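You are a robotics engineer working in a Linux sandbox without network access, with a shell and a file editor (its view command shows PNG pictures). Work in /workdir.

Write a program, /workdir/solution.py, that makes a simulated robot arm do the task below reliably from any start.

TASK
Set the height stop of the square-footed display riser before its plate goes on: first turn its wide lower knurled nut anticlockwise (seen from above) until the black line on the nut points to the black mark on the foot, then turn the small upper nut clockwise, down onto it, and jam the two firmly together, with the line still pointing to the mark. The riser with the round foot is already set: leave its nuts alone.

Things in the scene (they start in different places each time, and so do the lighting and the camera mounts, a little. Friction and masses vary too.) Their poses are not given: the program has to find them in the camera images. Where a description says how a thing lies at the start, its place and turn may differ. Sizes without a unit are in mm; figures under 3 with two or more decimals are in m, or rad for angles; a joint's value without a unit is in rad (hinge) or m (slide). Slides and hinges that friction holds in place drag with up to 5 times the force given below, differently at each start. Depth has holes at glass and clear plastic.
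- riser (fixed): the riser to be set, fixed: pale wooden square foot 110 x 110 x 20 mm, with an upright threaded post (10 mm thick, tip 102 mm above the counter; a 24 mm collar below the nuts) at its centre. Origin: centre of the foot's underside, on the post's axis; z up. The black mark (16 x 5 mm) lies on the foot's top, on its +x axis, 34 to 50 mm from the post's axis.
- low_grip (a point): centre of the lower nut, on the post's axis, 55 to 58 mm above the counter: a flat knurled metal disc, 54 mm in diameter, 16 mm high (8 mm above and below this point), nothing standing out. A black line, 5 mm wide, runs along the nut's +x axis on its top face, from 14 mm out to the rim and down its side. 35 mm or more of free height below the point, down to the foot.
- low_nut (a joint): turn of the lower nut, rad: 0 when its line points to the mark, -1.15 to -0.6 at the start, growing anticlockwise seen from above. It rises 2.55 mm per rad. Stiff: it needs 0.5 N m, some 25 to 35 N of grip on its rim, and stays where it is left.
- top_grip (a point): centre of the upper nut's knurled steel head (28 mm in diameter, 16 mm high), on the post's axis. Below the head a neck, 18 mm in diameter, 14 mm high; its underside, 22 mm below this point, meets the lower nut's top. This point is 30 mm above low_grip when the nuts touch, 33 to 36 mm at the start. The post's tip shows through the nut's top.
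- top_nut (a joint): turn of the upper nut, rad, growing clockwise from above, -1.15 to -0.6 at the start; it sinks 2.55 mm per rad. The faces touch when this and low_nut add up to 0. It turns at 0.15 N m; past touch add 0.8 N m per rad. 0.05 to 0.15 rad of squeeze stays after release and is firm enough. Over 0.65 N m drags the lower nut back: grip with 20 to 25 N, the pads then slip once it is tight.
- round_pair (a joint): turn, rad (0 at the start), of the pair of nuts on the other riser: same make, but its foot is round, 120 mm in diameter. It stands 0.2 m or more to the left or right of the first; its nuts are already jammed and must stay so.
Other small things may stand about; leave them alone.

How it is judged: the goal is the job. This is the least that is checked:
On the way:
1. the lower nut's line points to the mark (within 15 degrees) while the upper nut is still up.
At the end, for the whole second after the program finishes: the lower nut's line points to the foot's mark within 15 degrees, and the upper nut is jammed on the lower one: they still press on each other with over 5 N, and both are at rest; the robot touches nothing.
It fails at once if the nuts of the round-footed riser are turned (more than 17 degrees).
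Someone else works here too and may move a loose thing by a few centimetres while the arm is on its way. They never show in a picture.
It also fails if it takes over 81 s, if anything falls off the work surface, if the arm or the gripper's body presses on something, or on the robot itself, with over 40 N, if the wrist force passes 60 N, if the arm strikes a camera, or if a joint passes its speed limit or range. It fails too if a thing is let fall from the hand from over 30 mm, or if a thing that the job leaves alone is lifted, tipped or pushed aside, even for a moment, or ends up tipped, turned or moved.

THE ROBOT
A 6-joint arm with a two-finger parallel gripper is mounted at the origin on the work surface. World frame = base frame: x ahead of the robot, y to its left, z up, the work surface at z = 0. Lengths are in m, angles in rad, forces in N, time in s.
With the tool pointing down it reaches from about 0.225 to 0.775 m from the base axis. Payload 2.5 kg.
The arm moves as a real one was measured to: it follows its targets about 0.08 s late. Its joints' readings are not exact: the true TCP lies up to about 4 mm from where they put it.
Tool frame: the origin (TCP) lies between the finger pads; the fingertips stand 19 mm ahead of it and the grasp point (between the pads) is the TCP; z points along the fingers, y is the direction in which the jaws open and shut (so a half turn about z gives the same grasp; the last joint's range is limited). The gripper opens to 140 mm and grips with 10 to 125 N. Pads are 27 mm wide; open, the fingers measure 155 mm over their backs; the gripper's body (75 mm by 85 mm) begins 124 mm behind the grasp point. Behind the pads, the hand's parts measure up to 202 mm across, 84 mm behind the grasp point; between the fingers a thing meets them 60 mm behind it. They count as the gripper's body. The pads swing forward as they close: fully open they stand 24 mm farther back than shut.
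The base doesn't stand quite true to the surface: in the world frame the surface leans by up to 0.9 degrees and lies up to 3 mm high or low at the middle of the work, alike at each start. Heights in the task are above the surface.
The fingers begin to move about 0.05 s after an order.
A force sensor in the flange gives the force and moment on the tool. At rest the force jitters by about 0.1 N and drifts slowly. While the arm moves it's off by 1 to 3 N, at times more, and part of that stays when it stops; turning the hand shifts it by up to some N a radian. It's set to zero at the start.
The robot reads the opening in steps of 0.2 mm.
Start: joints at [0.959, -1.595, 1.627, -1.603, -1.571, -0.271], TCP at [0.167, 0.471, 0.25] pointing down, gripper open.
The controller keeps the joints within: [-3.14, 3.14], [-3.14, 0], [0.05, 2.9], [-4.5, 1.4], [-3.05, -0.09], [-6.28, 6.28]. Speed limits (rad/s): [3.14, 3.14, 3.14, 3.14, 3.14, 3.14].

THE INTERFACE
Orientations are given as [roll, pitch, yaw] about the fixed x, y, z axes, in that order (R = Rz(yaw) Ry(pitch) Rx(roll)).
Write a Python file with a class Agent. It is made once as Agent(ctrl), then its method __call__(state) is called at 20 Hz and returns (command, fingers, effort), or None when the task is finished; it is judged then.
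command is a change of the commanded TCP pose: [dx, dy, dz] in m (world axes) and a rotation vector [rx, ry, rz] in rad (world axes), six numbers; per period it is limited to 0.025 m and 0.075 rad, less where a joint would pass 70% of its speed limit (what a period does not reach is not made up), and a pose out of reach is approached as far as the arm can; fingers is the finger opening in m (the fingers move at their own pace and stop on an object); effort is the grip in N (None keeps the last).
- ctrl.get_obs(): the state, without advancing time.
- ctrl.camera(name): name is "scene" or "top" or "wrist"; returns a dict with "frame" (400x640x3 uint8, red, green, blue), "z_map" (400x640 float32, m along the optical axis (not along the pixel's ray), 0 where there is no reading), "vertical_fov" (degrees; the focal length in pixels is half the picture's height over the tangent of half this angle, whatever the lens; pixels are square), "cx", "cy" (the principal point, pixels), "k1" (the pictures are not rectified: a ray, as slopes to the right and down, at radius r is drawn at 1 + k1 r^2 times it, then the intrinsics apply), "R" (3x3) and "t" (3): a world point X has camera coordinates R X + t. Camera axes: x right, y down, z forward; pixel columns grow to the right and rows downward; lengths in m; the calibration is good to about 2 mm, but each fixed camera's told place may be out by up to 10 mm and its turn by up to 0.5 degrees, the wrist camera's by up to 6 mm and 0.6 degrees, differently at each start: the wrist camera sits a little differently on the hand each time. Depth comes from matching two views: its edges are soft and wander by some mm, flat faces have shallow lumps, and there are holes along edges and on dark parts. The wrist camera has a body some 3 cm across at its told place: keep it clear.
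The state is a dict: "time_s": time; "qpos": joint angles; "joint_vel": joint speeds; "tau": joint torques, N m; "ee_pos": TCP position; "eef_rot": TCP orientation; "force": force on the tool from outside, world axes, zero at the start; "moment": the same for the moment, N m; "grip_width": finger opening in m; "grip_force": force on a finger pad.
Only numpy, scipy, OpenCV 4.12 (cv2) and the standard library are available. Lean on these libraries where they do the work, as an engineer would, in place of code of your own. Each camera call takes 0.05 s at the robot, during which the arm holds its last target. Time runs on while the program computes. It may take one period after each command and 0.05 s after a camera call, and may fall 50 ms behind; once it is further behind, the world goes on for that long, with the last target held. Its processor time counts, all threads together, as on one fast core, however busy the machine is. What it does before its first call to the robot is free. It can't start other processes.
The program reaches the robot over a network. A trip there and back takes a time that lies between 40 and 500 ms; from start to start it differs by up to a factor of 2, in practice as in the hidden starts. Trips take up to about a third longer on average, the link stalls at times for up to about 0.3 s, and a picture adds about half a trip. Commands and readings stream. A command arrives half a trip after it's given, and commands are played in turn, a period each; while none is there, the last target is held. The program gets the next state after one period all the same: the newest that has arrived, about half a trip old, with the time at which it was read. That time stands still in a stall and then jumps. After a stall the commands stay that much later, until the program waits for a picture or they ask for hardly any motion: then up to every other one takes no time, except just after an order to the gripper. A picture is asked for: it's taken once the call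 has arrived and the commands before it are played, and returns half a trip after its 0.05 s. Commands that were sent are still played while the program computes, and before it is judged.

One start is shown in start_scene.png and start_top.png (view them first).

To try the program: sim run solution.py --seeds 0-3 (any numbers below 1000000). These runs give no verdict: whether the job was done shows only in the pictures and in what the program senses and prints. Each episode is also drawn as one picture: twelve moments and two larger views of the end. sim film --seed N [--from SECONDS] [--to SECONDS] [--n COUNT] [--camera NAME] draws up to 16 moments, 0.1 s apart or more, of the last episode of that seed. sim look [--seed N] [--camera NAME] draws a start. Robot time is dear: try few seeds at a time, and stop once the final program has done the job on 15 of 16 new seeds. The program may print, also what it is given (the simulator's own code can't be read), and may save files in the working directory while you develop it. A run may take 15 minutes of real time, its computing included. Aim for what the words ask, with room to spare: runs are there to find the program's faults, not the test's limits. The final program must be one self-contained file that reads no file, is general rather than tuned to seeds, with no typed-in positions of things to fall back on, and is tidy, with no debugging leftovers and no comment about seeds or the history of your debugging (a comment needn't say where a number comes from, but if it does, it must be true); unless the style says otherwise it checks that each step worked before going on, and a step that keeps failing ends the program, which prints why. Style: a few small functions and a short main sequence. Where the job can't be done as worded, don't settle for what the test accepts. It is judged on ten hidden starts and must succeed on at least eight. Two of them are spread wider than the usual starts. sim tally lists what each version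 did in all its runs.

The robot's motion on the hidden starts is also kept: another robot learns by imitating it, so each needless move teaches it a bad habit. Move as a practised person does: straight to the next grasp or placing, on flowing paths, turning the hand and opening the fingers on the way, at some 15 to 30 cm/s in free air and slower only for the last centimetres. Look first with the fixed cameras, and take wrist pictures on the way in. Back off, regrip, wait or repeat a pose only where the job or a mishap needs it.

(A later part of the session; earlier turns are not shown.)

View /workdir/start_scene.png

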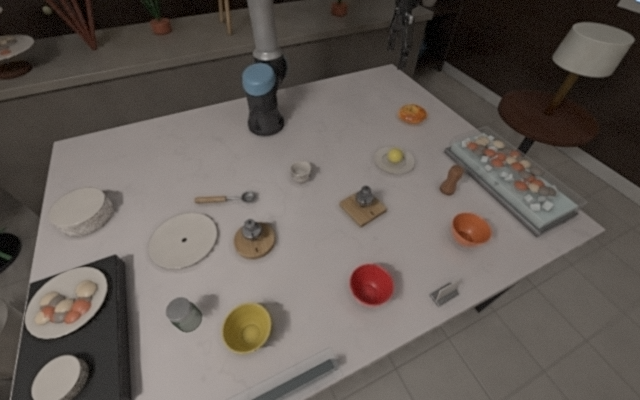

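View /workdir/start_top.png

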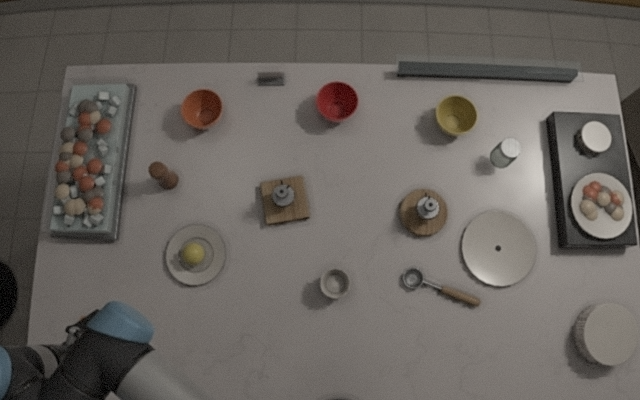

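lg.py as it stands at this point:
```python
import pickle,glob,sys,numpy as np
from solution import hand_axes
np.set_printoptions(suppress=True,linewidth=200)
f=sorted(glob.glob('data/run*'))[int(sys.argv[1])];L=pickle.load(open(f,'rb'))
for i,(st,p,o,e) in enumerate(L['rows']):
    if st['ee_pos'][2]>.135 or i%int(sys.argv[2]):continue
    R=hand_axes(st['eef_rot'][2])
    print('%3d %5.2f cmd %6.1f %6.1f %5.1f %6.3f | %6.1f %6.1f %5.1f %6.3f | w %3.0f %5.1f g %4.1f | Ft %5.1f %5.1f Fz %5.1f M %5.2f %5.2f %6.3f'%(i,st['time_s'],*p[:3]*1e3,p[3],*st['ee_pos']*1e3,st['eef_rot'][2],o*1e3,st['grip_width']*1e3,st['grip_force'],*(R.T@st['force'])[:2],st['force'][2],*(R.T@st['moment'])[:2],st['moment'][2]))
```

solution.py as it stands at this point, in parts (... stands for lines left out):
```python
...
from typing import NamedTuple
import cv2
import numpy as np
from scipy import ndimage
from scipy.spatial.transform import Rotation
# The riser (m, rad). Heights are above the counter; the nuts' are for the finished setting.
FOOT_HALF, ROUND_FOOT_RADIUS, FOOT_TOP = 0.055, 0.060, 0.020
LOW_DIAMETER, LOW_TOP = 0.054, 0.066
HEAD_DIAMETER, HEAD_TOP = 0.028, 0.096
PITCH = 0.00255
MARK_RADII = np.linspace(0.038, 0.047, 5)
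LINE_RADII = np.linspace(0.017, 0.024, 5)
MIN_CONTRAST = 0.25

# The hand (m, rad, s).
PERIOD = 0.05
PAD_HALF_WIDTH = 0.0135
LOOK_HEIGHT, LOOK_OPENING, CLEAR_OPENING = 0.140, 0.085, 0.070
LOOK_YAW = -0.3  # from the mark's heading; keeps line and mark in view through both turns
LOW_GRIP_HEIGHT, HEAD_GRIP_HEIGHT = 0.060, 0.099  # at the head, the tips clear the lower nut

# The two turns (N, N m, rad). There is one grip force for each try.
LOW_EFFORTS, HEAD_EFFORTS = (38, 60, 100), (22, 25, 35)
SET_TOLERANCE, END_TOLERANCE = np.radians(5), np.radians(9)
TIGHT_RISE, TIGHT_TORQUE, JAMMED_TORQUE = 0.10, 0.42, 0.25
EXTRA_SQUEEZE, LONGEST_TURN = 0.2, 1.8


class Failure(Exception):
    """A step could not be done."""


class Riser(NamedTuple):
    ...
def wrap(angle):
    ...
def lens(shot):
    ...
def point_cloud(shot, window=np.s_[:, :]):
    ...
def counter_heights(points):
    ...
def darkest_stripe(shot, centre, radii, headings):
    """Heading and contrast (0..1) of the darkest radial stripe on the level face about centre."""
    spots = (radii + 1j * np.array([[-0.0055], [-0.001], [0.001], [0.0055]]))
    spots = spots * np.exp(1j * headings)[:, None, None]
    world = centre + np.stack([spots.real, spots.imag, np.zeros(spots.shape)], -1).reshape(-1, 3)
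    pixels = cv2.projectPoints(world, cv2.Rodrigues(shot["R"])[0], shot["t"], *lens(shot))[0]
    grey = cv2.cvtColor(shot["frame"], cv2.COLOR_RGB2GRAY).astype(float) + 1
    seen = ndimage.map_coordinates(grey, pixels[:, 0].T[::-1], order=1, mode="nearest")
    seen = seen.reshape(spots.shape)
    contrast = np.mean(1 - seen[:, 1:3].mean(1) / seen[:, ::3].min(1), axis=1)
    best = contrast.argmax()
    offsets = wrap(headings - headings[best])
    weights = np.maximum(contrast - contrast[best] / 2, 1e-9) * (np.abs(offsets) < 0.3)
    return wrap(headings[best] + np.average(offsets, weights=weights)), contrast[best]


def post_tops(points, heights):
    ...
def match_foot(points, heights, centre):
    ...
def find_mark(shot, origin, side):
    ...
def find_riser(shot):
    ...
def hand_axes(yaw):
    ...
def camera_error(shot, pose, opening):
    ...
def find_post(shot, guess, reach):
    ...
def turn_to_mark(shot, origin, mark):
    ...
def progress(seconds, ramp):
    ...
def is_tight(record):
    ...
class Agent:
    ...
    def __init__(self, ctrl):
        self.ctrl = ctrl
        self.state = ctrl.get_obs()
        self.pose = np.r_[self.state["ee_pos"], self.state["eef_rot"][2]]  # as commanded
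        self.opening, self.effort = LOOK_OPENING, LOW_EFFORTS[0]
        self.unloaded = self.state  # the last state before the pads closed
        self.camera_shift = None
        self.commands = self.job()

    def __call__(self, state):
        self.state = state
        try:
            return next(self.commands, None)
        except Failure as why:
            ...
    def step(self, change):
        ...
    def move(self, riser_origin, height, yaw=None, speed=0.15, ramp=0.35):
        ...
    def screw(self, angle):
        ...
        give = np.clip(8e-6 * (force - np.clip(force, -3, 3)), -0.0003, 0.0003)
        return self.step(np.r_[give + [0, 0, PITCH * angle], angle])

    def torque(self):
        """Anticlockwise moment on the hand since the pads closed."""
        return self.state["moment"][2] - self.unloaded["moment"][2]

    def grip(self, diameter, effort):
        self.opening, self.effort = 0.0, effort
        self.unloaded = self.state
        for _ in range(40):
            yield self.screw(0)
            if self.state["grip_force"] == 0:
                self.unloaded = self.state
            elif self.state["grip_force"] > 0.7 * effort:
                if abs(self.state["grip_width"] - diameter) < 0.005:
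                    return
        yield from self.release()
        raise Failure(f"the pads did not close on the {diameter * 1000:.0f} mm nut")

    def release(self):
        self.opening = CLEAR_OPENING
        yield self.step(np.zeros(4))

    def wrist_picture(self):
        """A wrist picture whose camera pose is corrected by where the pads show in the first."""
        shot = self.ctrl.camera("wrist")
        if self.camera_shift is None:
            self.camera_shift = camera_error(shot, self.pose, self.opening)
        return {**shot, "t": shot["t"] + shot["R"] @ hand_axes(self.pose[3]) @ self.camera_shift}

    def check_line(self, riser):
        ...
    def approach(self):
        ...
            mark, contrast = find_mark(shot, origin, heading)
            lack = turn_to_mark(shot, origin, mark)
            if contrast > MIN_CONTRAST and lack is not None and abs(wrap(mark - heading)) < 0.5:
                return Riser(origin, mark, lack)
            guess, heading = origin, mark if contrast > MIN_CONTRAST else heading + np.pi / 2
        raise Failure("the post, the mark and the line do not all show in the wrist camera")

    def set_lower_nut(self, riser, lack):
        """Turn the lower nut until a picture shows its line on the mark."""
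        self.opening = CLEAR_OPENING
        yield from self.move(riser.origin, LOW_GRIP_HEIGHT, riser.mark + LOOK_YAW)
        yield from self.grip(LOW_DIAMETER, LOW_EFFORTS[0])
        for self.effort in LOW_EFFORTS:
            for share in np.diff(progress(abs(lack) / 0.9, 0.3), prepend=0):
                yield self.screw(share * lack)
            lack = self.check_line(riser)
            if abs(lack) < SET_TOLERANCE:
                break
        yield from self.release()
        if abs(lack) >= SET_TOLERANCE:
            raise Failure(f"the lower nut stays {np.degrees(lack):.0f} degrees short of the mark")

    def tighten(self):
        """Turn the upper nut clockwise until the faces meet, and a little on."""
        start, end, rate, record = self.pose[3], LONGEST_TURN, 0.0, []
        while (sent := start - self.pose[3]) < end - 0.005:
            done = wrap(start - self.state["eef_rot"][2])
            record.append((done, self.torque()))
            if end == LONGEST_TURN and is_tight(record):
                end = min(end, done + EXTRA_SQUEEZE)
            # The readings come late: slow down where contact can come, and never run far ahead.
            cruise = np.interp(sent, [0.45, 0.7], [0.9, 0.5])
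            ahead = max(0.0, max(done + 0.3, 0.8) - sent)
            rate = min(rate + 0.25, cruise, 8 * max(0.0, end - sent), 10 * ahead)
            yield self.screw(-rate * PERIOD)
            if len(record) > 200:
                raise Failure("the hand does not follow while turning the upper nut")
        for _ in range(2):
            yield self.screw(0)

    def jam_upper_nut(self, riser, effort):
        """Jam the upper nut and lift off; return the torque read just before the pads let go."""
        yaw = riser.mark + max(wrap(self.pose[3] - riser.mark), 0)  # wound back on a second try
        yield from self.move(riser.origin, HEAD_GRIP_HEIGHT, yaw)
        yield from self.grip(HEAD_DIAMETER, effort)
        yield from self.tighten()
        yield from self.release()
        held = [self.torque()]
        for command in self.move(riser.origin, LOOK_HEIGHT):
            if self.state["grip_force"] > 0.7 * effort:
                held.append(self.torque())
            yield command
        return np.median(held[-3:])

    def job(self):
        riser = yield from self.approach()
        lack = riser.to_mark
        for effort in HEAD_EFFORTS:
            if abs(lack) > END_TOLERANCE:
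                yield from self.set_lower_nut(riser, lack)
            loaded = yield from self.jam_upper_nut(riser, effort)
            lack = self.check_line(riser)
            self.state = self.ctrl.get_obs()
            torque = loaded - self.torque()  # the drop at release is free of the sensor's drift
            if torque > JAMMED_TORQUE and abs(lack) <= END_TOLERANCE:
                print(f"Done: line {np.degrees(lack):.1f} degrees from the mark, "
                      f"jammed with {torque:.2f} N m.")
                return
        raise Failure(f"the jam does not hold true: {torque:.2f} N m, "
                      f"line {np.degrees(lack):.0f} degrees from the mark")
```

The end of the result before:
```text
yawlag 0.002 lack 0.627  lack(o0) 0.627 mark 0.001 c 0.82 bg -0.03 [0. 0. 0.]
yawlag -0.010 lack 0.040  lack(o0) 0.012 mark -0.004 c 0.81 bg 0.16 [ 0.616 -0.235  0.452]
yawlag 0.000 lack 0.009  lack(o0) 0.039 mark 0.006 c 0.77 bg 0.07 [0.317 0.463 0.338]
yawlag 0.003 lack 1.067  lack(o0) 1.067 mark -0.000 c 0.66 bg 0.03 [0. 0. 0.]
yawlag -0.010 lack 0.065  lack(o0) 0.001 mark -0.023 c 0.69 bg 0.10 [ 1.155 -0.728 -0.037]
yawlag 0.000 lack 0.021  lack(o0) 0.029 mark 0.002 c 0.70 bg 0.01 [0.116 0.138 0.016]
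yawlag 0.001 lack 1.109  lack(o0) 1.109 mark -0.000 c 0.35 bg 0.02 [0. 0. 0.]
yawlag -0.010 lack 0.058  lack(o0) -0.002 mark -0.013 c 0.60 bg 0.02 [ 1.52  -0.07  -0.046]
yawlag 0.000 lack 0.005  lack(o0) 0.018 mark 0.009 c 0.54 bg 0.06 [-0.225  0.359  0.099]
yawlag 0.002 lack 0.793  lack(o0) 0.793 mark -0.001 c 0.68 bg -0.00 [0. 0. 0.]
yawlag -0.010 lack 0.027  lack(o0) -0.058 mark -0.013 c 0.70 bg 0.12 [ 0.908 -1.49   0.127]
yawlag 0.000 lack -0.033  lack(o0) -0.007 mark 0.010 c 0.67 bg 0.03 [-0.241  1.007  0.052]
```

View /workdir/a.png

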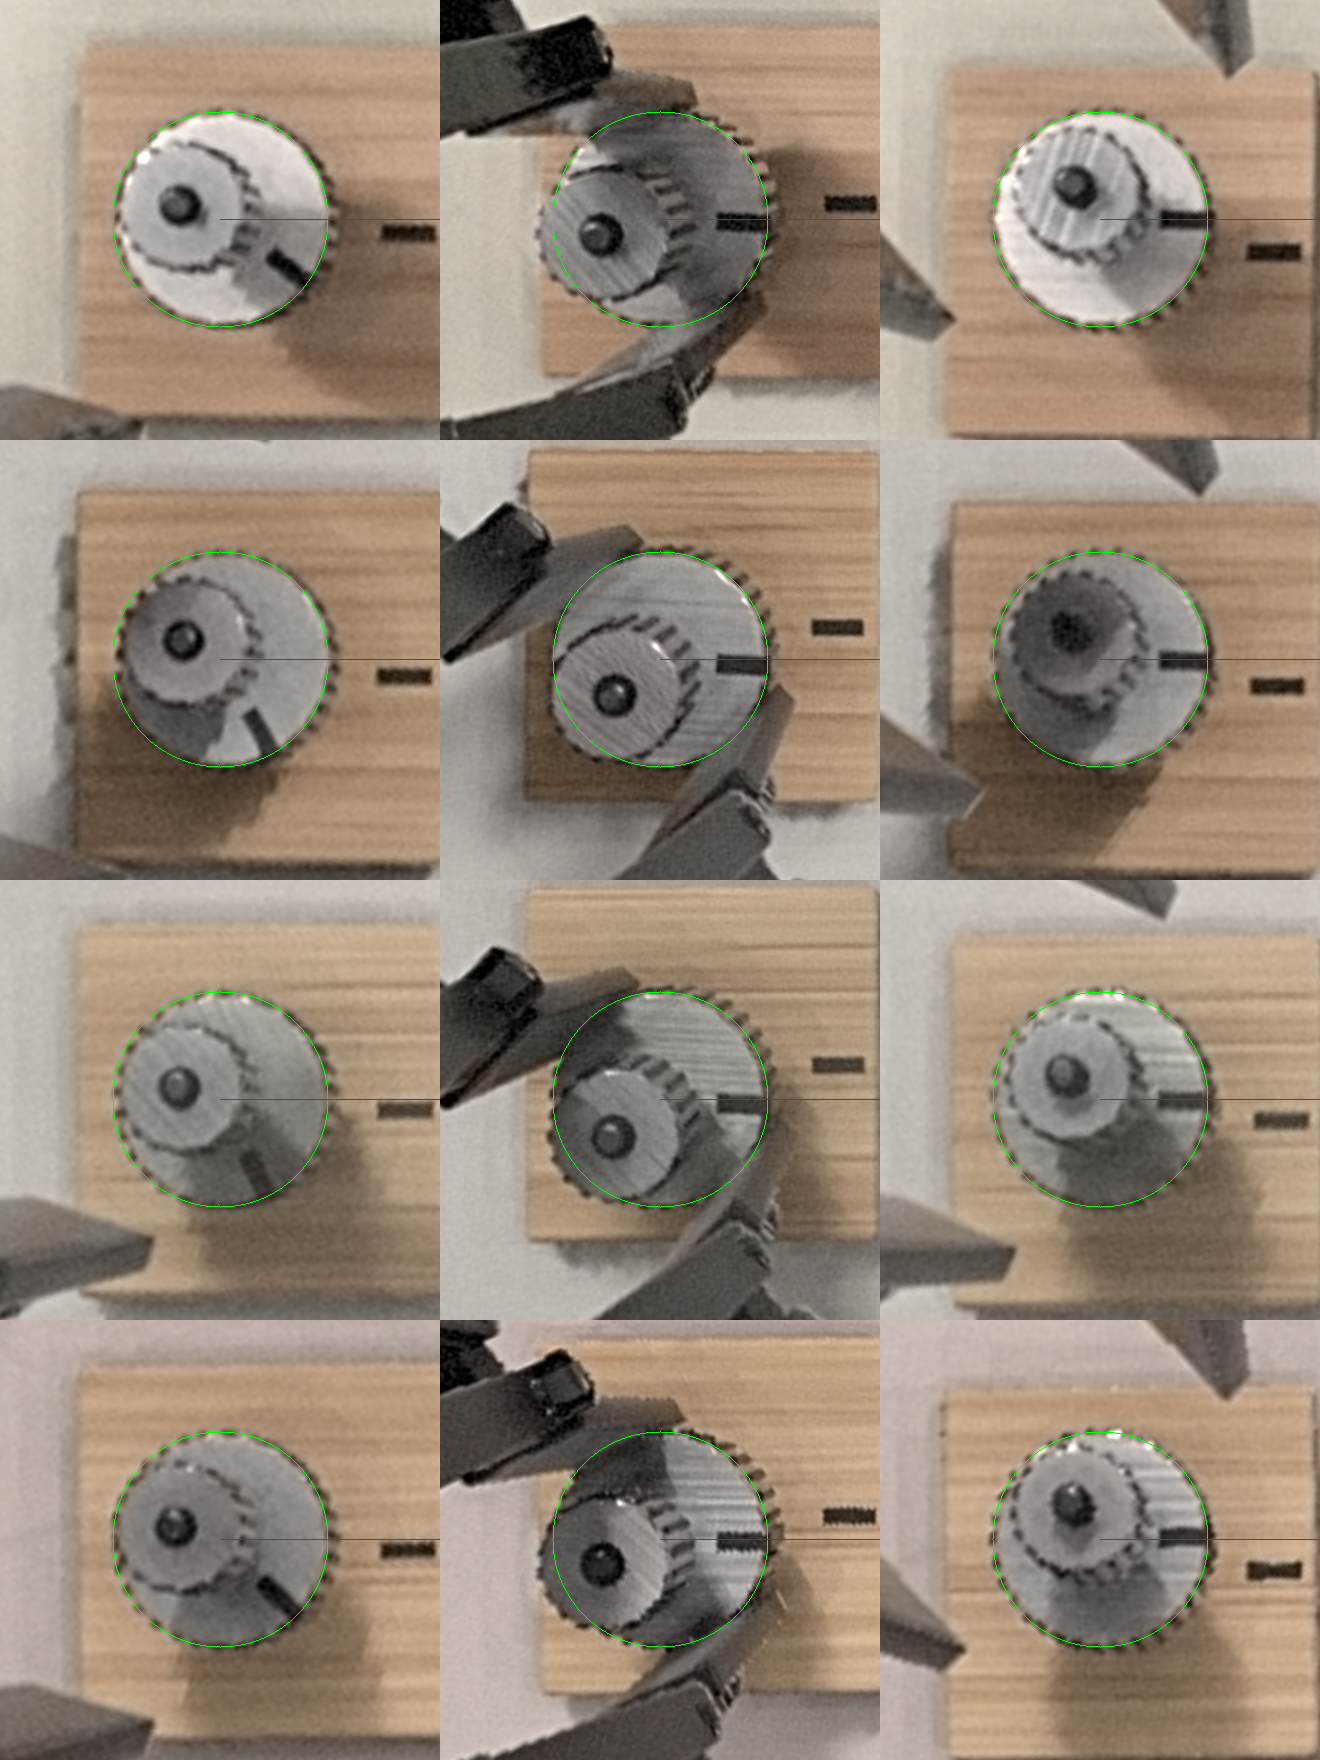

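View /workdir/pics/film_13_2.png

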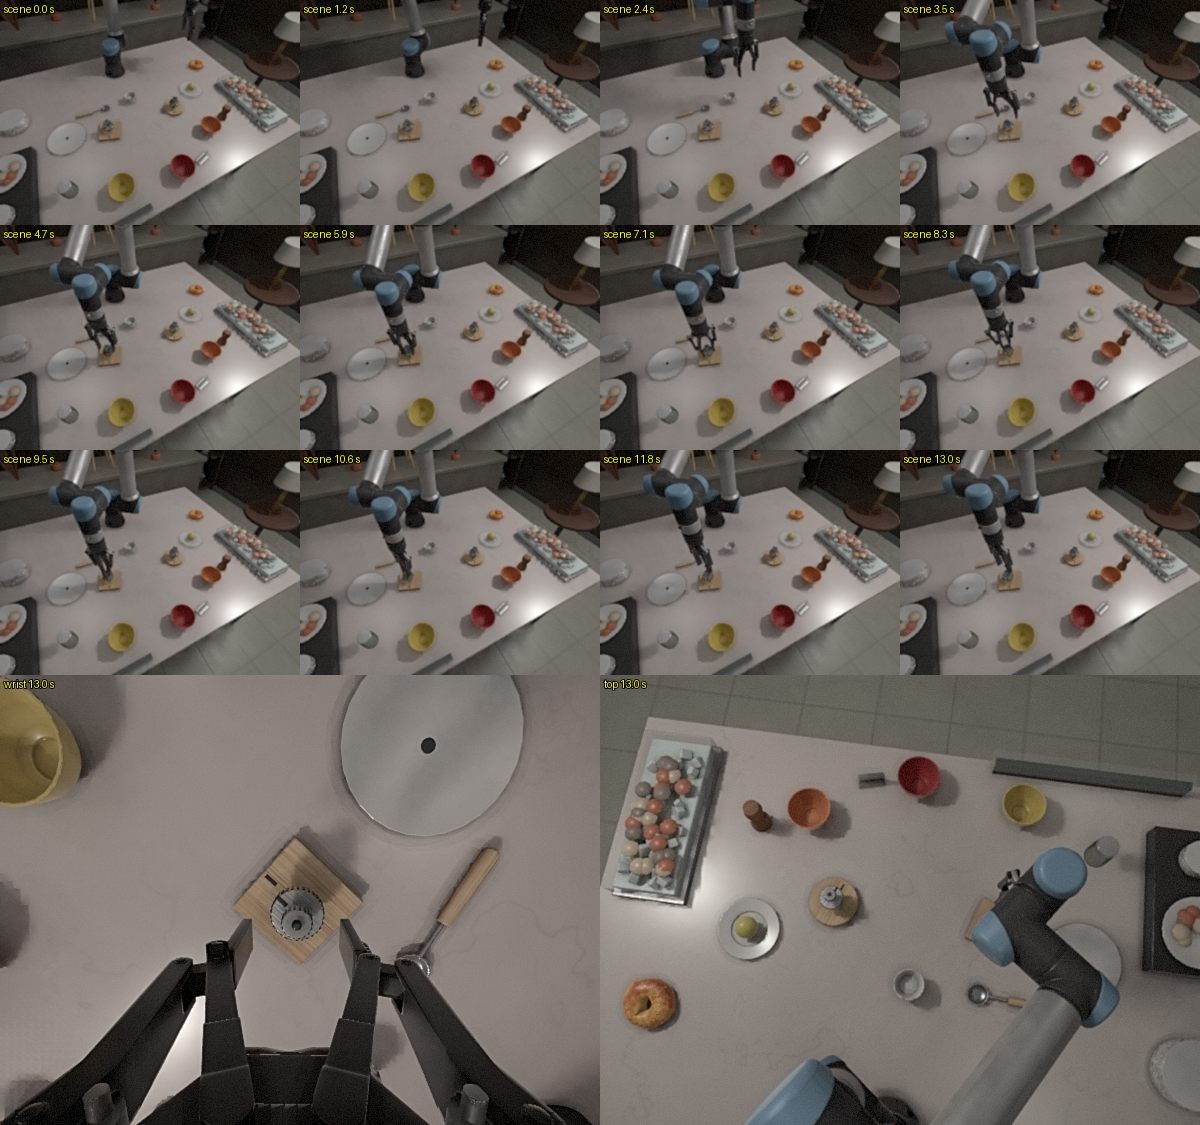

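```bash
cd /workdir; python3 - <<'E'
s=open('solution.py').read()
s=s.replace('MIN_CONTRAST = 0.25','MIN_CONTRAST = 0.16')
s=s.replace("LOOK_YAW = -0.3  # from the mark's heading; keeps line and mark in view through both turns\n",
"LOOK_YAW, GRIP_YAW = -0.45, 0.4  # from the mark and from the line, so that both stay in view\n")
s=s.replace('''SET_TOLERANCE, END_TOLERANCE = np.radians(5), np.radians(9)
TIGHT_RISE, TIGHT_TORQUE, JAMMED_TORQUE = 0.10, 0.42, 0.25
EXTRA_SQUEEZE, LONGEST_TURN = 0.2, 1.8
''','''SET_TOLERANCE, END_TOLERANCE = np.radians(6), np.radians(9)
TIGHT_RISE, TIGHT_TORQUE, JAMMED_TORQUE = 0.09, 0.42, 0.27
FREE_TURN, EXTRA_SQUEEZE, LONGEST_TURN = 0.5, 0.2, 1.8
''')
i=s.index('    def set_lower_nut')
s=s[:i]+'''    def set_lower_nut(self, riser, lack):
        """Turn the lower nut until a picture shows its line on the mark."""
        self.opening = CLEAR_OPENING
        yield from self.move(riser.origin, LOW_GRIP_HEIGHT, riser.mark - lack + GRIP_YAW)
        for effort in LOW_EFFORTS:
            yield from self.grip(LOW_DIAMETER, effort)
            for share in np.diff(progress(abs(lack) / 0.9, 0.3), prepend=0):
                yield self.screw(share * lack)
            lack = self.check_line(riser)
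            if abs(lack) < SET_TOLERANCE:
                yield from self.release()
                return
        yield from self.release()
        raise Failure(f"the lower nut stays {np.degrees(lack):.0f} degrees from the mark")

    def tighten(self, free_turn):
        """Turn the upper nut clockwise until the faces meet, and a little on."""
        start, end, rate, record = self.pose[3], LONGEST_TURN, 0.0, []
        while (sent := start - self.pose[3]) < end - 0.005 and len(record) < 200:
            done = wrap(start - self.state["eef_rot"][2])
            record.append((done, self.torque()))
            if is_tight(record):
                end = min(end, done + EXTRA_SQUEEZE)
            # The readings come late: slow down where the faces may meet, and never run far ahead.
            cruise = np.interp(sent - free_turn, [-0.05, 0.2], [0.9, 0.45])
            room = min(end, max(done, free_turn) + 0.33) - sent
            rate = min(rate + 0.25, cruise, 10 * max(room, 0))
            yield self.screw(-rate * PERIOD)
        for _ in range(2):  # the arm lags: let it finish the turn before the pads open
            yield self.screw(0)

    def lift_off(self, riser):
        """Let go and rise; return the drop in torque, which is free of the sensor's drift."""
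        held = [self.torque()]
        yield from self.release()
        for command in self.move(riser.origin, LOOK_HEIGHT):
            if self.state["grip_force"] > 0.7 * self.effort:
                held.append(self.torque())
            yield command
        for _ in range(20):
            if self.state["grip_force"] < 1:
                return np.median(held[-3:]) - self.torque()
            yield self.step(np.zeros(4))
        raise Failure("the pads do not let go")

    def jam_upper_nut(self, riser):
        """Jam the upper nut on the lower one; return the torque it took."""
        free_turn = FREE_TURN
        for effort in HEAD_EFFORTS:
            yield from self.move(riser.origin, HEAD_GRIP_HEIGHT, riser.mark + GRIP_YAW)
            yield from self.grip(HEAD_DIAMETER, effort)
            yield from self.tighten(free_turn)
            torque = yield from self.lift_off(riser)
            if torque > JAMMED_TORQUE:
                return torque
            free_turn = 0.0
        raise Failure(f"the upper nut does not come tight ({torque:.2f} N m)")

    def job(self):
        riser = yield from self.approach()
        yield from self.set_lower_nut(riser, riser.to_mark)
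        torque = yield from self.jam_upper_nut(riser)
        lack = self.check_line(riser)
        if lack > END_TOLERANCE:  # dragged back; turning it up again only tightens the jam
            yield from self.set_lower_nut(riser, lack)
            yield from self.lift_off(riser)
            lack = self.check_line(riser)
        if abs(lack) > END_TOLERANCE:
            raise Failure(f"the line ends {np.degrees(lack):.0f} degrees from the mark")
        print(f"Done: line {np.degrees(lack):.1f} degrees from the mark, jammed with {torque:.2f} N m.")
'''
s=s.replace('''        self.unloaded = self.state
        for _ in range(40):
            yield self.screw(0)
            if self.state["grip_force"] == 0:
                self.unloaded = self.state
            elif self.state["grip_force"] > 0.7 * effort:
                if abs(self.state["grip_width"] - diameter) < 0.005:
                    return
''','''        for _ in range(40):
            force, width = self.state["grip_force"], self.state["grip_width"]
            if force < 1:
                self.unloaded = self.state
            yield self.screw(0)
            force, width = self.state["grip_force"], self.state["grip_width"]
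            if force > 0.7 * effort and abs(width - diameter) < 0.005:
                return
''').replace('''            force, width = self.state["grip_force"], self.state["grip_width"]
            if force < 1:''','''            if self.state["grip_force"] < 1:''')
s=s.replace('''    def grip(self, diameter, effort):
''','''    def grip(self, diameter, effort):
        """Close the pads until they hold something of this diameter."""
''')
s=s.replace('''    def wrist_picture(self):
        """A wrist picture whose camera pose is corrected by where the pads show in the first."""''','''    def wrist_picture(self):
        """A wrist picture, with the camera's place corrected by the pads seen in the first one."""''')
open('solution.py','w').write(s)
E
# fault injection: weak first grip on the lower nut, first jam cut short, wrong coarse mark
cat solution.py tail.py > fault.py; cat >> fault.py <<'E'
LOW_EFFORTS=(10,60,100)
_fr=find_riser
def find_riser(s):
    o,m=_fr(s);return o,m+np.pi/2
_ti=_A.tighten
def _tt(s,f):
    global LONGEST_TURN
    LONGEST_TURN=0.5 if f else 1.8
    yield from _ti(s,f)
_A.tighten=_tt
_cl=_A.check_line
def _c2(s,r):
    x=_cl(s,r);print('lack',x,s.state['time_s']);return x
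_A.check_line=_c2
E
sim run fault.py --seeds 6; python3 lg.py -1 6
```

```text
seed 6: ran (17.71 s, 0.08 s of it while the program computed)
  peaks (forces smoothed over 0.04 s; joint_speed as a share of its limit): {'wrist_N': 7.4, 'joint_speed': 0.37}
  printed:
    lack 0.04376320938802669 8.8083
    lack 3.187095949375163e-05 15.9
    Done: line 0.0 degrees from the mark, jammed with 0.36 N m.
    /workdir/data/run_1799219706374.pkl
seed 6 drawn, picture: /workdir/pics/film_14_6.png
1 run
114  6.80 cmd  597.2 -181.2  66.5 -0.400 |  597.2 -181.3 104.3 -0.304 | w  70  69.9 g  0.0 | Ft   4.5   4.7 Fz   1.0 M -0.16  0.10  0.205
120  7.11 cmd  597.2 -181.2  65.1 -0.404 |  596.9 -181.1  67.3 -0.397 | w   0  69.9 g  0.0 | Ft   3.8   5.4 Fz  -0.0 M -0.20  0.09  0.244
126  7.41 cmd  597.2 -181.2  65.2 -0.370 |  597.3 -180.8  65.2 -0.404 | w   0  53.1 g 13.9 | Ft   3.8   2.2 Fz   2.6 M  0.99 -0.21  0.271
132  7.71 cmd  597.2 -181.2  65.8 -0.122 |  597.3 -180.7  65.2 -0.375 | w   0  53.1 g 13.8 | Ft   3.6   1.0 Fz   2.4 M  1.06 -0.11 -0.296
138  8.00 cmd  597.2 -181.1  66.5  0.138 |  597.3 -180.7  65.8 -0.147 | w   0  53.1 g 13.8 | Ft   4.1   2.2 Fz   1.2 M  0.99  0.17 -0.304
144  8.31 cmd  597.2 -181.0  67.1  0.398 |  597.3 -180.7  66.5  0.120 | w   0  53.1 g 13.8 | Ft   3.4   2.2 Fz   0.8 M  0.87  0.45 -0.362
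150  8.61 cmd  597.2 -180.9  67.8  0.646 |  597.3 -180.7  67.1  0.380 | w   0  53.1 g 13.8 | Ft   2.7   1.6 Fz   0.6 M  0.55  0.62 -0.424
156  9.23 cmd  597.2 -180.8  69.3  0.680 |  597.3 -180.7  67.9  0.679 | w  70  53.1 g 13.7 | Ft   2.3   2.6 Fz   0.0 M -0.04  0.53 -0.435
162  9.53 cmd  597.2 -181.2  99.9  0.680 |  597.0 -180.8  70.6  0.680 | w  70  69.9 g  0.0 | Ft   0.2   2.6 Fz  -0.1 M -0.07 -0.01  0.061
168  9.81 cmd  597.2 -181.2 104.1  0.680 |  597.3 -181.3  96.6  0.680 | w   0  69.9 g  0.0 | Ft   0.4   2.4 Fz  -0.1 M -0.03 -0.01  0.064
174 10.13 cmd  597.2 -181.2 104.1  0.680 |  597.2 -181.2 104.1  0.680 | w   0  35.2 g  0.0 | Ft   0.6   1.4 Fz  -0.2 M -0.04 -0.00  0.065
180 10.43 cmd  597.1 -181.2 103.6  0.470 |  597.1 -181.1 104.3  0.679 | w   0  26.2 g 24.9 | Ft  -0.3  -1.2 Fz   3.8 M  1.00 -0.29  0.091
186 10.73 cmd  597.1 -181.2 103.0  0.212 |  597.0 -181.0 103.9  0.516 | w   0  26.2 g 24.9 | Ft  -1.1  -0.2 Fz   3.4 M  0.99 -0.48  0.254
192 11.03 cmd  597.1 -181.2 103.0  0.184 |  597.0 -181.0 103.3  0.271 | w  70  26.2 g 24.9 | Ft  -1.5   0.0 Fz   4.8 M  0.95 -0.73  0.294
198 11.32 cmd  597.1 -181.2 124.0  0.184 |  597.0 -181.0 103.0  0.184 | w  70  34.0 g  0.0 | Ft   1.9   4.3 Fz   0.4 M -0.14  0.02  0.161
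204 11.60 cmd  597.2 -181.2 145.1  0.184 |  597.0 -181.2 117.0  0.184 | w  70  69.9 g  0.0 | Ft   1.7   4.7 Fz  -0.6 M -0.12  0.04  0.146
216 12.22 cmd  597.2 -181.2 106.7  0.648 |  597.3 -181.3 133.9  0.322 | w  70  69.9 g  0.0 | Ft   1.4   3.7 Fz   1.2 M -0.14  0.01  0.124
222 12.51 cmd  597.2 -181.2 104.1  0.680 |  597.0 -181.2 113.0  0.568 | w   0  69.9 g  0.0 | Ft   0.9   3.1 Fz   1.3 M -0.10 -0.01  0.072
228 12.81 cmd  597.2 -181.2 104.1  0.680 |  597.1 -181.2 104.0  0.679 | w   0  60.0 g  0.0 | Ft   0.4   2.5 Fz  -0.2 M -0.06 -0.01  0.065
234 13.12 cmd  597.2 -181.2 103.8  0.571 |  597.1 -181.1 104.3  0.680 | w   0  26.0 g 27.2 | Ft  -0.6  -0.1 Fz   3.7 M  0.96 -0.29  0.081
240 13.42 cmd  597.1 -181.2 103.5  0.419 |  597.1 -181.1 104.2  0.644 | w   0  26.0 g 27.2 | Ft  -1.2  -0.7 Fz   3.7 M  1.00 -0.36  0.230
246 13.72 cmd  597.1 -181.2 103.2  0.284 |  597.0 -181.0 103.8  0.466 | w   0  26.0 g 27.2 | Ft  -0.3   0.6 Fz   3.9 M  0.98 -0.54  0.262
252 14.03 cmd  597.1 -181.2 102.9  0.149 |  597.0 -181.0 103.4  0.327 | w   0  26.0 g 27.1 | Ft  -0.9   1.1 Fz   3.8 M  0.94 -0.66  0.276
258 14.33 cmd  597.1 -181.2 102.6  0.014 |  597.0 -180.9 103.1  0.192 | w   0  26.0 g 27.1 | Ft  -0.4   0.7 Fz   3.4 M  0.90 -0.73  0.310
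264 14.59 cmd  597.1 -181.2 102.3 -0.121 |  597.0 -180.9 102.8  0.076 | w   0  26.0 g 27.1 | Ft  -0.2   1.3 Fz   3.6 M  0.85 -0.84  0.308
270 14.90 cmd  597.1 -181.2 102.0 -0.256 |  597.0 -180.8 102.5 -0.049 | w   0  26.0 g 27.1 | Ft  -0.8   1.1 Fz   4.1 M  0.85 -0.98  0.346
276 15.23 cmd  597.1 -181.2 101.9 -0.323 |  597.0 -180.7 102.2 -0.168 | w   0  26.0 g 27.1 | Ft   0.1   1.8 Fz   4.1 M  0.95 -1.22  0.458
282 15.51 cmd  597.1 -181.2 116.5 -0.323 |  597.0 -180.6 101.9 -0.291 | w  70  26.0 g 27.2 | Ft  -0.8   1.8 Fz   4.5 M  1.05 -1.57  0.587
288 15.82 cmd  597.2 -181.2 144.8 -0.323 |  597.0 -181.1 105.6 -0.323 | w  70  69.7 g  0.0 | Ft   4.5   5.0 Fz  -1.3 M -0.15  0.12  0.230
```

```bash
cd /workdir; python3 - <<'E'
s=open('solution.py').read()
s=s.replace('''        print(f"Done: line {np.degrees(lack):.1f} degrees from the mark, jammed with {torque:.2f} N m.")''','''        print(f"Done: line {np.degrees(lack):.1f} degrees off, jammed with {torque:.2f} N m.")''')
s=s.replace("spots = (radii + 1j * np.array([[-0.0055], [-0.001], [0.001], [0.0055]]))","spots = radii + 1j * np.array([[-0.0055], [-0.001], [0.001], [0.0055]])  # flanks and middle")
s=s.replace("EXTRA_SQUEEZE, LONGEST_TURN = 0.5, 0.2, 1.8","EXTRA_SQUEEZE, LONGEST_TURN = 0.5, 0.2, 1.8")
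open('solution.py','w').write(s)
E
sed -n '1,45p;125,290p' solution.py; awk 'length>100' solution.py; sim run solution.py --seeds 100-107
```

```text
"""Set the square-footed riser: turn its lower nut to the mark, then jam the upper nut on it."""
from typing import NamedTuple

import cv2
import numpy as np
from scipy import ndimage
from scipy.spatial.transform import Rotation

# The riser (m, rad). Heights are above the counter; the nuts' are for the finished setting.
FOOT_HALF, ROUND_FOOT_RADIUS, FOOT_TOP = 0.055, 0.060, 0.020
LOW_DIAMETER, LOW_TOP = 0.054, 0.066
HEAD_DIAMETER, HEAD_TOP = 0.028, 0.096
PITCH = 0.00255
MARK_RADII = np.linspace(0.038, 0.047, 5)
LINE_RADII = np.linspace(0.017, 0.024, 5)
MIN_CONTRAST = 0.16

# The hand (m, rad, s).
PERIOD = 0.05
PAD_HALF_WIDTH = 0.0135
LOOK_HEIGHT, LOOK_OPENING, CLEAR_OPENING = 0.140, 0.085, 0.070
LOOK_YAW, GRIP_YAW = -0.45, 0.4  # from the mark and from the line, so that both stay in view
LOW_GRIP_HEIGHT, HEAD_GRIP_HEIGHT = 0.060, 0.099  # at the head, the tips clear the lower nut

# The two turns (N, N m, rad). There is one grip force for each try.
LOW_EFFORTS, HEAD_EFFORTS = (38, 60, 100), (22, 25, 35)
SET_TOLERANCE, END_TOLERANCE = np.radians(6), np.radians(9)
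TIGHT_RISE, TIGHT_TORQUE, JAMMED_TORQUE = 0.09, 0.42, 0.27
FREE_TURN, EXTRA_SQUEEZE, LONGEST_TURN = 0.5, 0.2, 1.8


class Failure(Exception):
    """A step could not be done."""


class Riser(NamedTuple):
    origin: np.ndarray  # where the post's axis meets the counter
    mark: float  # world heading of the foot's mark
    to_mark: float  # anticlockwise turn that takes the line to the mark


# ---------------------------------------------------------------- seeing

def wrap(angle):
    return (angle + np.pi) % (2 * np.pi) - np.pi
    matches = [(*match_foot(points, heights, c), c) for c in post_tops(points, heights)]
    squares = [m for m in matches if m[0] < min(m[1], 0.25)]
    if not squares:
        return None
    _, _, side, centre = min(squares, key=lambda m: m[0])
    nearest = np.hypot(*(points[:, :2] - centre).T).argmin()
    origin = np.r_[centre, points[nearest, 2] - heights[nearest]]
    return origin, find_mark(shot, origin, side)[0]


def hand_axes(yaw):
    """Tool axes in the world for a hand that points down."""
    return Rotation.from_euler("xyz", [np.pi, 0, yaw]).as_matrix()


def camera_error(shot, pose, opening):
    """Tool-frame shift of the pads, as the wrist camera sees them, from where they really are."""
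    tool = (point_cloud(shot, np.s_[:, 200:440]) - pose[:3]) @ hand_axes(pose[3])
    tool = tool[(np.abs(tool[:, 0]) < 0.03) & (np.abs(tool[:, 2] + 0.015) < 0.015)]
    shifts = []
    for side in (-1, 1):
        pad = tool[np.abs(side * tool[:, 1] - opening / 2 - 0.003) < 0.015]
        if len(pad) < 50:
            raise Failure("the wrist camera does not show both pads")
        edge = np.percentile(pad[:, 0], 88)
        face = np.median(pad[np.abs(edge - pad[:, 0] - 0.011) < 0.007, 1])
        shifts.append([edge - PAD_HALF_WIDTH, face, 0])
    return np.mean(shifts, axis=0)


def find_post(shot, guess, reach):
    """The riser's origin, from the upper nut's top face within reach of guess, or None."""
    points = point_cloud(shot, np.s_[40:360, 160:480])
    heights = counter_heights(points)
    near = np.hypot(*(points[:, :2] - guess[:2]).T) < HEAD_DIAMETER / 2 + reach
    face = near & (np.abs(heights - HEAD_TOP) < 0.008)
    if face.sum() < 200:
        return None
    face &= np.abs(heights - np.median(heights[face])) < 0.003
    outline = cv2.moments(cv2.convexHull((points[face, :2] * 1000).astype(np.float32)))
    centre = np.array([outline["m10"], outline["m01"]]) / outline["m00"] / 1000
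    return np.r_[centre, np.median(points[face, 2] - heights[face])]


def turn_to_mark(shot, origin, mark):
    """Anticlockwise turn that takes the lower nut's line to the mark; None if it does not show."""
    headings = mark + np.radians(np.arange(-100, 40))
    line, contrast = darkest_stripe(shot, origin + [0, 0, LOW_TOP], LINE_RADII, headings)
    return wrap(mark - line) if contrast > MIN_CONTRAST else None


# ---------------------------------------------------------------- moving

def progress(seconds, ramp):
    """Share done after each period of a move that takes `seconds` at top speed, eased by `ramp`."""
    cruise = np.ones(max(1, int(np.ceil(seconds / PERIOD))))
    speed = np.convolve(cruise, np.hanning(round(ramp / PERIOD) + 2)[1:-1])
    return np.cumsum(speed) / speed.sum()


def is_tight(record):
    """Whether the (turn, torque) record of the upper nut shows that the faces have met.

    The sensor's zero wanders as the hand turns, so the torque is compared with that of shortly
    before. The first tenth of a radian, in which the pads take up the load, is left out.
    """
    turn, torque = np.array(record).T
    now = np.median(torque[-3:])
    before = (turn > 0.1) & (np.abs(turn[-1] - turn - 0.27) < 0.08)
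    return now > TIGHT_TORQUE or (before.any() and now - np.median(torque[before]) > TIGHT_RISE)


class Agent:
    """Plays `job`, a generator of commands. A pose is [x, y, z, yaw], the hand pointing down."""

    def __init__(self, ctrl):
        self.ctrl = ctrl
        self.state = ctrl.get_obs()
        self.pose = np.r_[self.state["ee_pos"], self.state["eef_rot"][2]]  # as commanded
        self.opening, self.effort = LOOK_OPENING, LOW_EFFORTS[0]
        self.unloaded = self.state  # the last state before the pads closed
        self.camera_shift = None
        self.commands = self.job()

    def __call__(self, state):
        self.state = state
        try:
            return next(self.commands, None)
        except Failure as why:
            print("Stopped:", why)
            return None

    def step(self, change):
        self.pose = self.pose + change
        return np.r_[change[:3], 0, 0, change[3]], self.opening, self.effort

    def move(self, riser_origin, height, yaw=None, speed=0.15, ramp=0.35):
        """Go to a height on the post's axis, on a path that lines up before it comes down."""
        start = self.pose
        way = np.r_[riser_origin + [0, 0, height] - start[:3], 0]
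        if yaw is not None:
            way[3] = wrap(yaw - start[3])
        steep = abs(way[2]) > np.hypot(*way[:2])
        for s in progress(max(np.linalg.norm(way[:3]) / speed, abs(way[3]) / 1.2), ramp):
            across, up = (s * (2 - s), s) if steep else (s, s * s)
            yield self.step(start + way * [across, across, up, s] - self.pose)

    def screw(self, angle):
        """One period of turning with the thread, giving way to any side load from the post."""
        force = self.state["force"] - self.unloaded["force"]
        give = np.clip(8e-6 * (force - np.clip(force, -3, 3)), -0.0003, 0.0003)
        return self.step(np.r_[give + [0, 0, PITCH * angle], angle])

    def torque(self):
        """Anticlockwise moment on the hand since the pads closed."""
        return self.state["moment"][2] - self.unloaded["moment"][2]

    def grip(self, diameter, effort):
        """Close the pads until they hold something of this diameter."""
        self.opening, self.effort = 0.0, effort
        for _ in range(40):
            if self.state["grip_force"] < 1:
                self.unloaded = self.state
            yield self.screw(0)
            force, width = self.state["grip_force"], self.state["grip_width"]
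            if force > 0.7 * effort and abs(width - diameter) < 0.005:
                return
        yield from self.release()
        raise Failure(f"the pads did not close on the {diameter * 1000:.0f} mm nut")

    def release(self):
        self.opening = CLEAR_OPENING
        yield self.step(np.zeros(4))

    def wrist_picture(self):
        """A wrist picture, with the camera's place corrected by the pads seen in the first one."""
        shot = self.ctrl.camera("wrist")
        if self.camera_shift is None:
            self.camera_shift = camera_error(shot, self.pose, self.opening)
        return {**shot, "t": shot["t"] + shot["R"] @ hand_axes(self.pose[3]) @ self.camera_shift}

    def check_line(self, riser):
        """The turn that the lower nut's line still lacks."""
        for _ in range(3):
            shot = self.wrist_picture()
            origin = find_post(shot, riser.origin, 0.006)
            lack = turn_to_mark(shot, riser.origin if origin is None else origin, riser.mark)
            if lack is not None:
                return lack
        raise Failure("the lower nut's line does not show in the wrist camera")

    # ------------------------------------------------------------ the steps of the job

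    def approach(self):
        """Find the riser, go above it with the camera on the mark's side, and measure it."""
        found = find_riser(self.ctrl.camera("top")) or find_riser(self.ctrl.camera("scene"))
        if not found:
            raise Failure("no square-footed riser shows in the fixed cameras")
        guess, heading = found
        for _ in range(4):
            yield from self.move(guess, LOOK_HEIGHT, heading + LOOK_YAW, speed=0.3, ramp=0.55)
            shot = self.wrist_picture()
            origin = find_post(shot, guess, 0.03)
            if origin is None:
                continue
            mark, contrast = find_mark(shot, origin, heading)
seed 100: ran (12.17 s, 0.05 s of it while the program computed)
  peaks (forces smoothed over 0.04 s; joint_speed as a share of its limit): {'wrist_N': 15.62, 'joint_speed': 0.29}
  printed:
    Done: line 1.1 degrees off, jammed with 0.45 N m.
seed 101: ran (12.42 s)
  peaks (forces smoothed over 0.04 s; joint_speed as a share of its limit): {'wrist_N': 6.97, 'joint_speed': 0.29}
  printed:
    Done: line 0.7 degrees off, jammed with 0.48 N m.
seed 102: ran (13.18 s)
  peaks (forces smoothed over 0.04 s; joint_speed as a share of its limit): {'wrist_N': 16.13, 'joint_speed': 0.33}
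  printed:
    Done: line 0.6 degrees off, jammed with 0.44 N m.
seed 103: ran (12.43 s)
  peaks (forces smoothed over 0.04 s; joint_speed as a share of its limit): {'wrist_N': 14.11, 'joint_speed': 0.28}
  printed:
    Done: line 1.4 degrees off, jammed with 0.48 N m.
seed 104: ran (12.26 s)
  peaks (forces smoothed over 0.04 s; joint_speed as a share of its limit): {'wrist_N': 10.92, 'joint_speed': 0.29}
  printed:
    Done: line -0.5 degrees off, jammed with 0.43 N m.
seed 105: ran (13.22 s)
  peaks (forces smoothed over 0.04 s; joint_speed as a share of its limit): {'wrist_N': 15.11, 'joint_speed': 0.29}
  printed:
    Done: line -0.1 degrees off, jammed with 0.46 N m.
seed 106: ran (12.47 s, 0.05 s of it while the program computed)
  peaks (forces smoothed over 0.04 s; joint_speed as a share of its limit): {'wrist_N': 11.49, 'joint_speed': 0.28}
  printed:
    Done: line 1.2 degrees off, jammed with 0.40 N m.
seed 107: ran (13.16 s)
  peaks (forces smoothed over 0.04 s; joint_speed as a share of its limit): {'wrist_N': 14.16, 'joint_speed': 0.28}
  printed:
    Done: line 0.1 degrees off, jammed with 0.42 N m.
seed 100 drawn, picture: /workdir/pics/film_22_100.png
seed 101 drawn, picture: /workdir/pics/film_22_101.png
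seed 102 drawn, picture: /workdir/pics/film_22_102.png
seed 103 drawn, picture: /workdir/pics/film_22_103.png
seed 104 drawn, picture: /workdir/pics/film_22_104.png
seed 105 drawn, picture: /workdir/pics/film_22_105.png
seed 106 drawn, picture: /workdir/pics/film_22_106.png
seed 107 drawn, picture: /workdir/pics/film_22_107.png
8 run
```

```bash
cd /workdir; sim run solution.py --seeds 108-115; sim tally; python3 - <<'E'
import cv2,glob,numpy as np
T=[cv2.resize(cv2.imread(glob.glob(f'pics/film_*_{s}.png')[0])[800:1000,200:400],None,fx=1.8,fy=1.8,interpolation=cv2.INTER_CUBIC) for s in range(100,116)]
cv2.imwrite('a.png',cv2.convertScaleAbs(np.vstack([np.hstack(T[i:i+4]) for i in range(0,16,4)]),alpha=1.3))
E
```

View /workdir/a.png

```text
seed 108: ran (12.88 s, 0.05 s of it while the program computed)
  peaks (forces smoothed over 0.04 s; joint_speed as a share of its limit): {'wrist_N': 8.67, 'joint_speed': 0.28}
  printed:
    Done: line -1.0 degrees off, jammed with 0.40 N m.
seed 109: ran (11.06 s)
  peaks (forces smoothed over 0.04 s; joint_speed as a share of its limit): {'wrist_N': 8.78, 'joint_speed': 0.29}
  printed:
    Done: line 0.0 degrees off, jammed with 0.46 N m.
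seed 110: ran (11.17 s)
  peaks (forces smoothed over 0.04 s; joint_speed as a share of its limit): {'wrist_N': 17.69, 'joint_speed': 0.29}
  printed:
    Done: line 0.5 degrees off, jammed with 0.49 N m.
seed 111: ran (13.37 s)
  peaks (forces smoothed over 0.04 s; joint_speed as a share of its limit): {'wrist_N': 24.0, 'joint_speed': 0.38}
  printed:
    Done: line 0.4 degrees off, jammed with 0.40 N m.
seed 112: ran (13.37 s)
  peaks (forces smoothed over 0.04 s; joint_speed as a share of its limit): {'wrist_N': 11.13, 'joint_speed': 0.29}
  printed:
    Done: line -0.9 degrees off, jammed with 0.43 N m.
seed 113: ran (12.82 s)
  peaks (forces smoothed over 0.04 s; joint_speed as a share of its limit): {'wrist_N': 17.15, 'joint_speed': 0.28}
  printed:
    Done: line -1.0 degrees off, jammed with 0.40 N m.
seed 114: ran (12.08 s)
  peaks (forces smoothed over 0.04 s; joint_speed as a share of its limit): {'wrist_N': 12.13, 'joint_speed': 0.29}
  printed:
    Done: line 0.3 degrees off, jammed with 0.42 N m.
seed 115: ran (12.98 s)
  peaks (forces smoothed over 0.04 s; joint_speed as a share of its limit): {'wrist_N': 13.39, 'joint_speed': 0.29}
  printed:
    Done: line -0.6 degrees off, jammed with 0.42 N m.
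seed 108 drawn, picture: /workdir/pics/film_30_108.png
seed 109 drawn, picture: /workdir/pics/film_30_109.png
seed 110 drawn, picture: /workdir/pics/film_30_110.png
seed 111 drawn, picture: /workdir/pics/film_30_111.png
seed 112 drawn, picture: /workdir/pics/film_30_112.png
seed 113 drawn, picture: /workdir/pics/film_30_113.png
seed 114 drawn, picture: /workdir/pics/film_30_114.png
seed 115 drawn, picture: /workdir/pics/film_30_115.png
8 run
version 1, cap.py: 4 runs, on seeds 0-3; peak wrist force 0 N, highest fall 0 mm, largest shift of a thing to be left alone 0 mm
version 2, cap2.py: 4 runs, on seeds 4-7; peak wrist force 4 N, highest fall 0 mm, largest shift of a thing to be left alone 0 mm
version 3, dev.py: 1 runs, on seeds 5; peak wrist force 7 N, highest fall 0 mm, largest shift of a thing to be left alone 0 mm
version 4, dev.py: 4 runs, on seeds 0-3; peak wrist force 15 N, highest fall 0 mm, largest shift of a thing to be left alone 0 mm
version 5, fault.py: 1 runs, on seeds 6; peak wrist force 7 N, highest fall 0 mm, largest shift of a thing to be left alone 0 mm
version 6, solution.py as it stands: 16 runs, on seeds 100-115; peak wrist force 24 N, highest fall 0 mm, largest shift of a thing to be left alone 0 mm
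```

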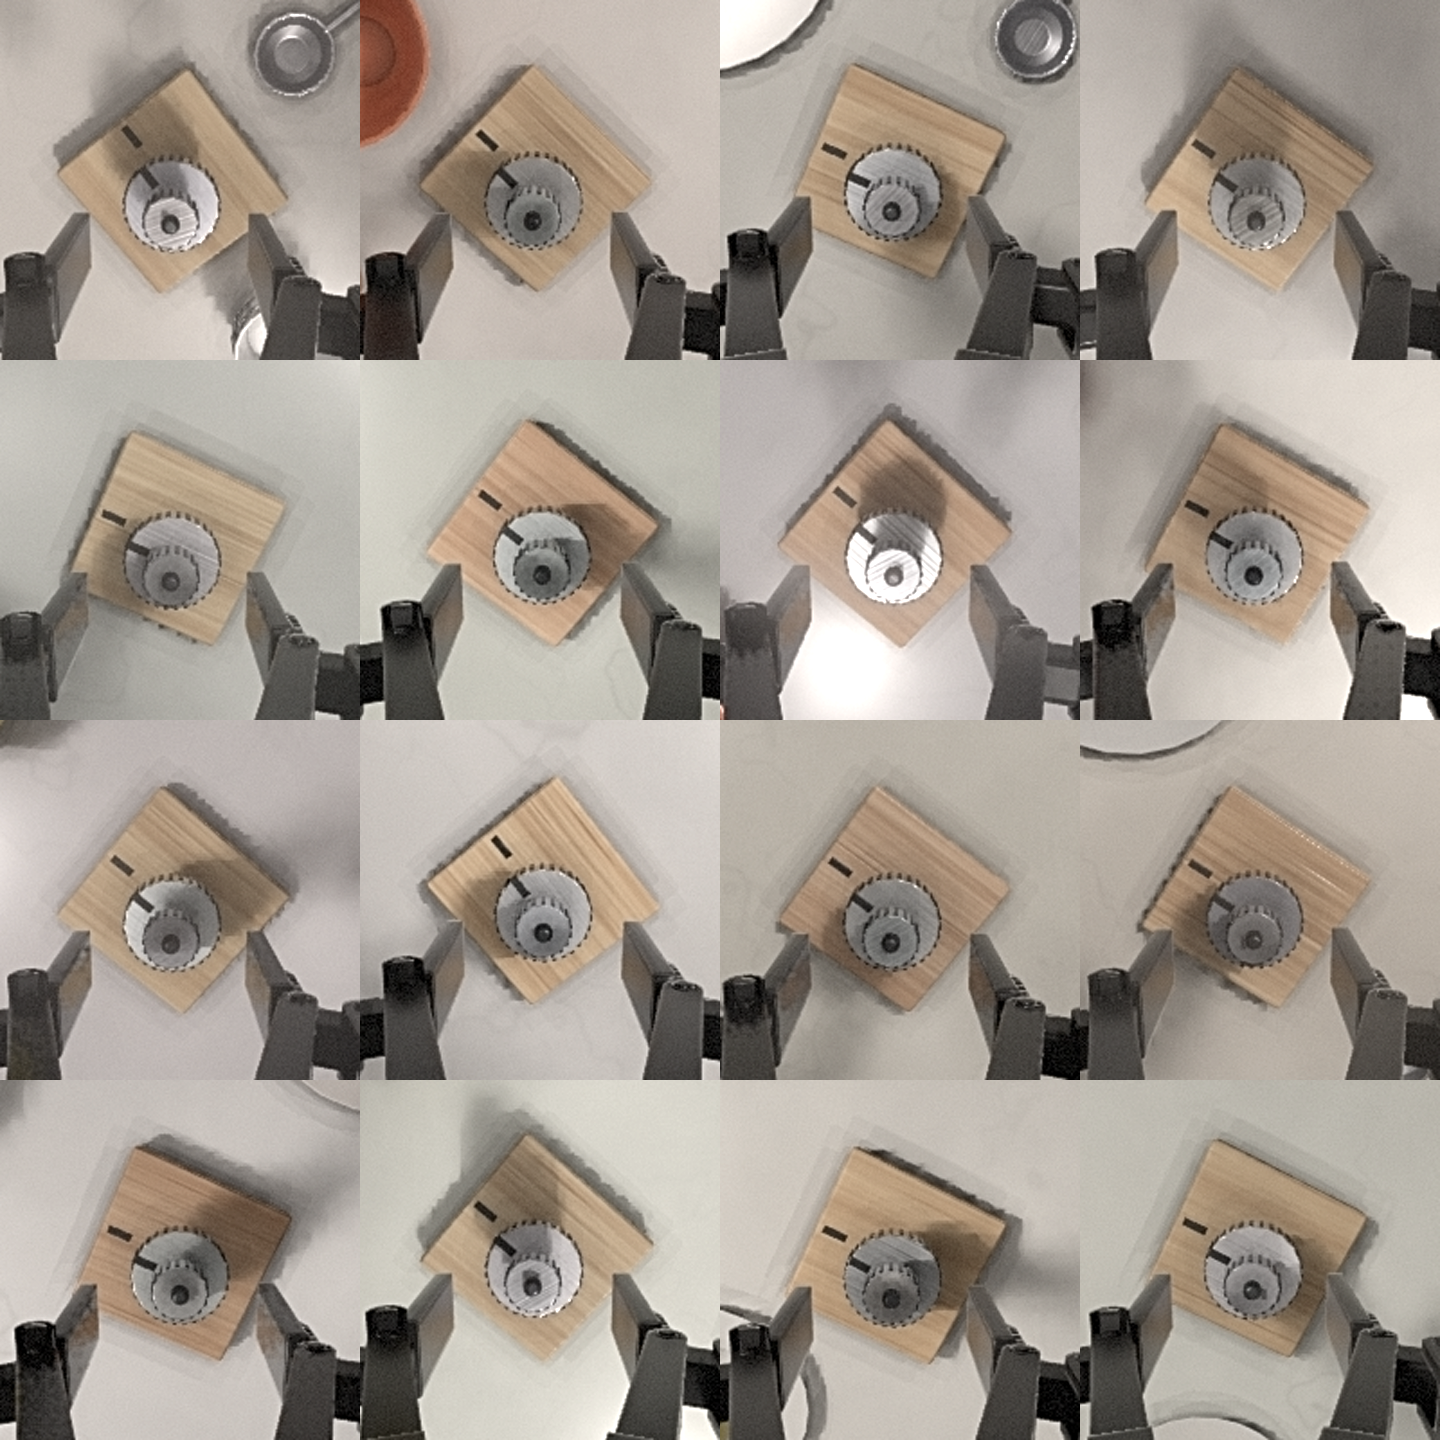

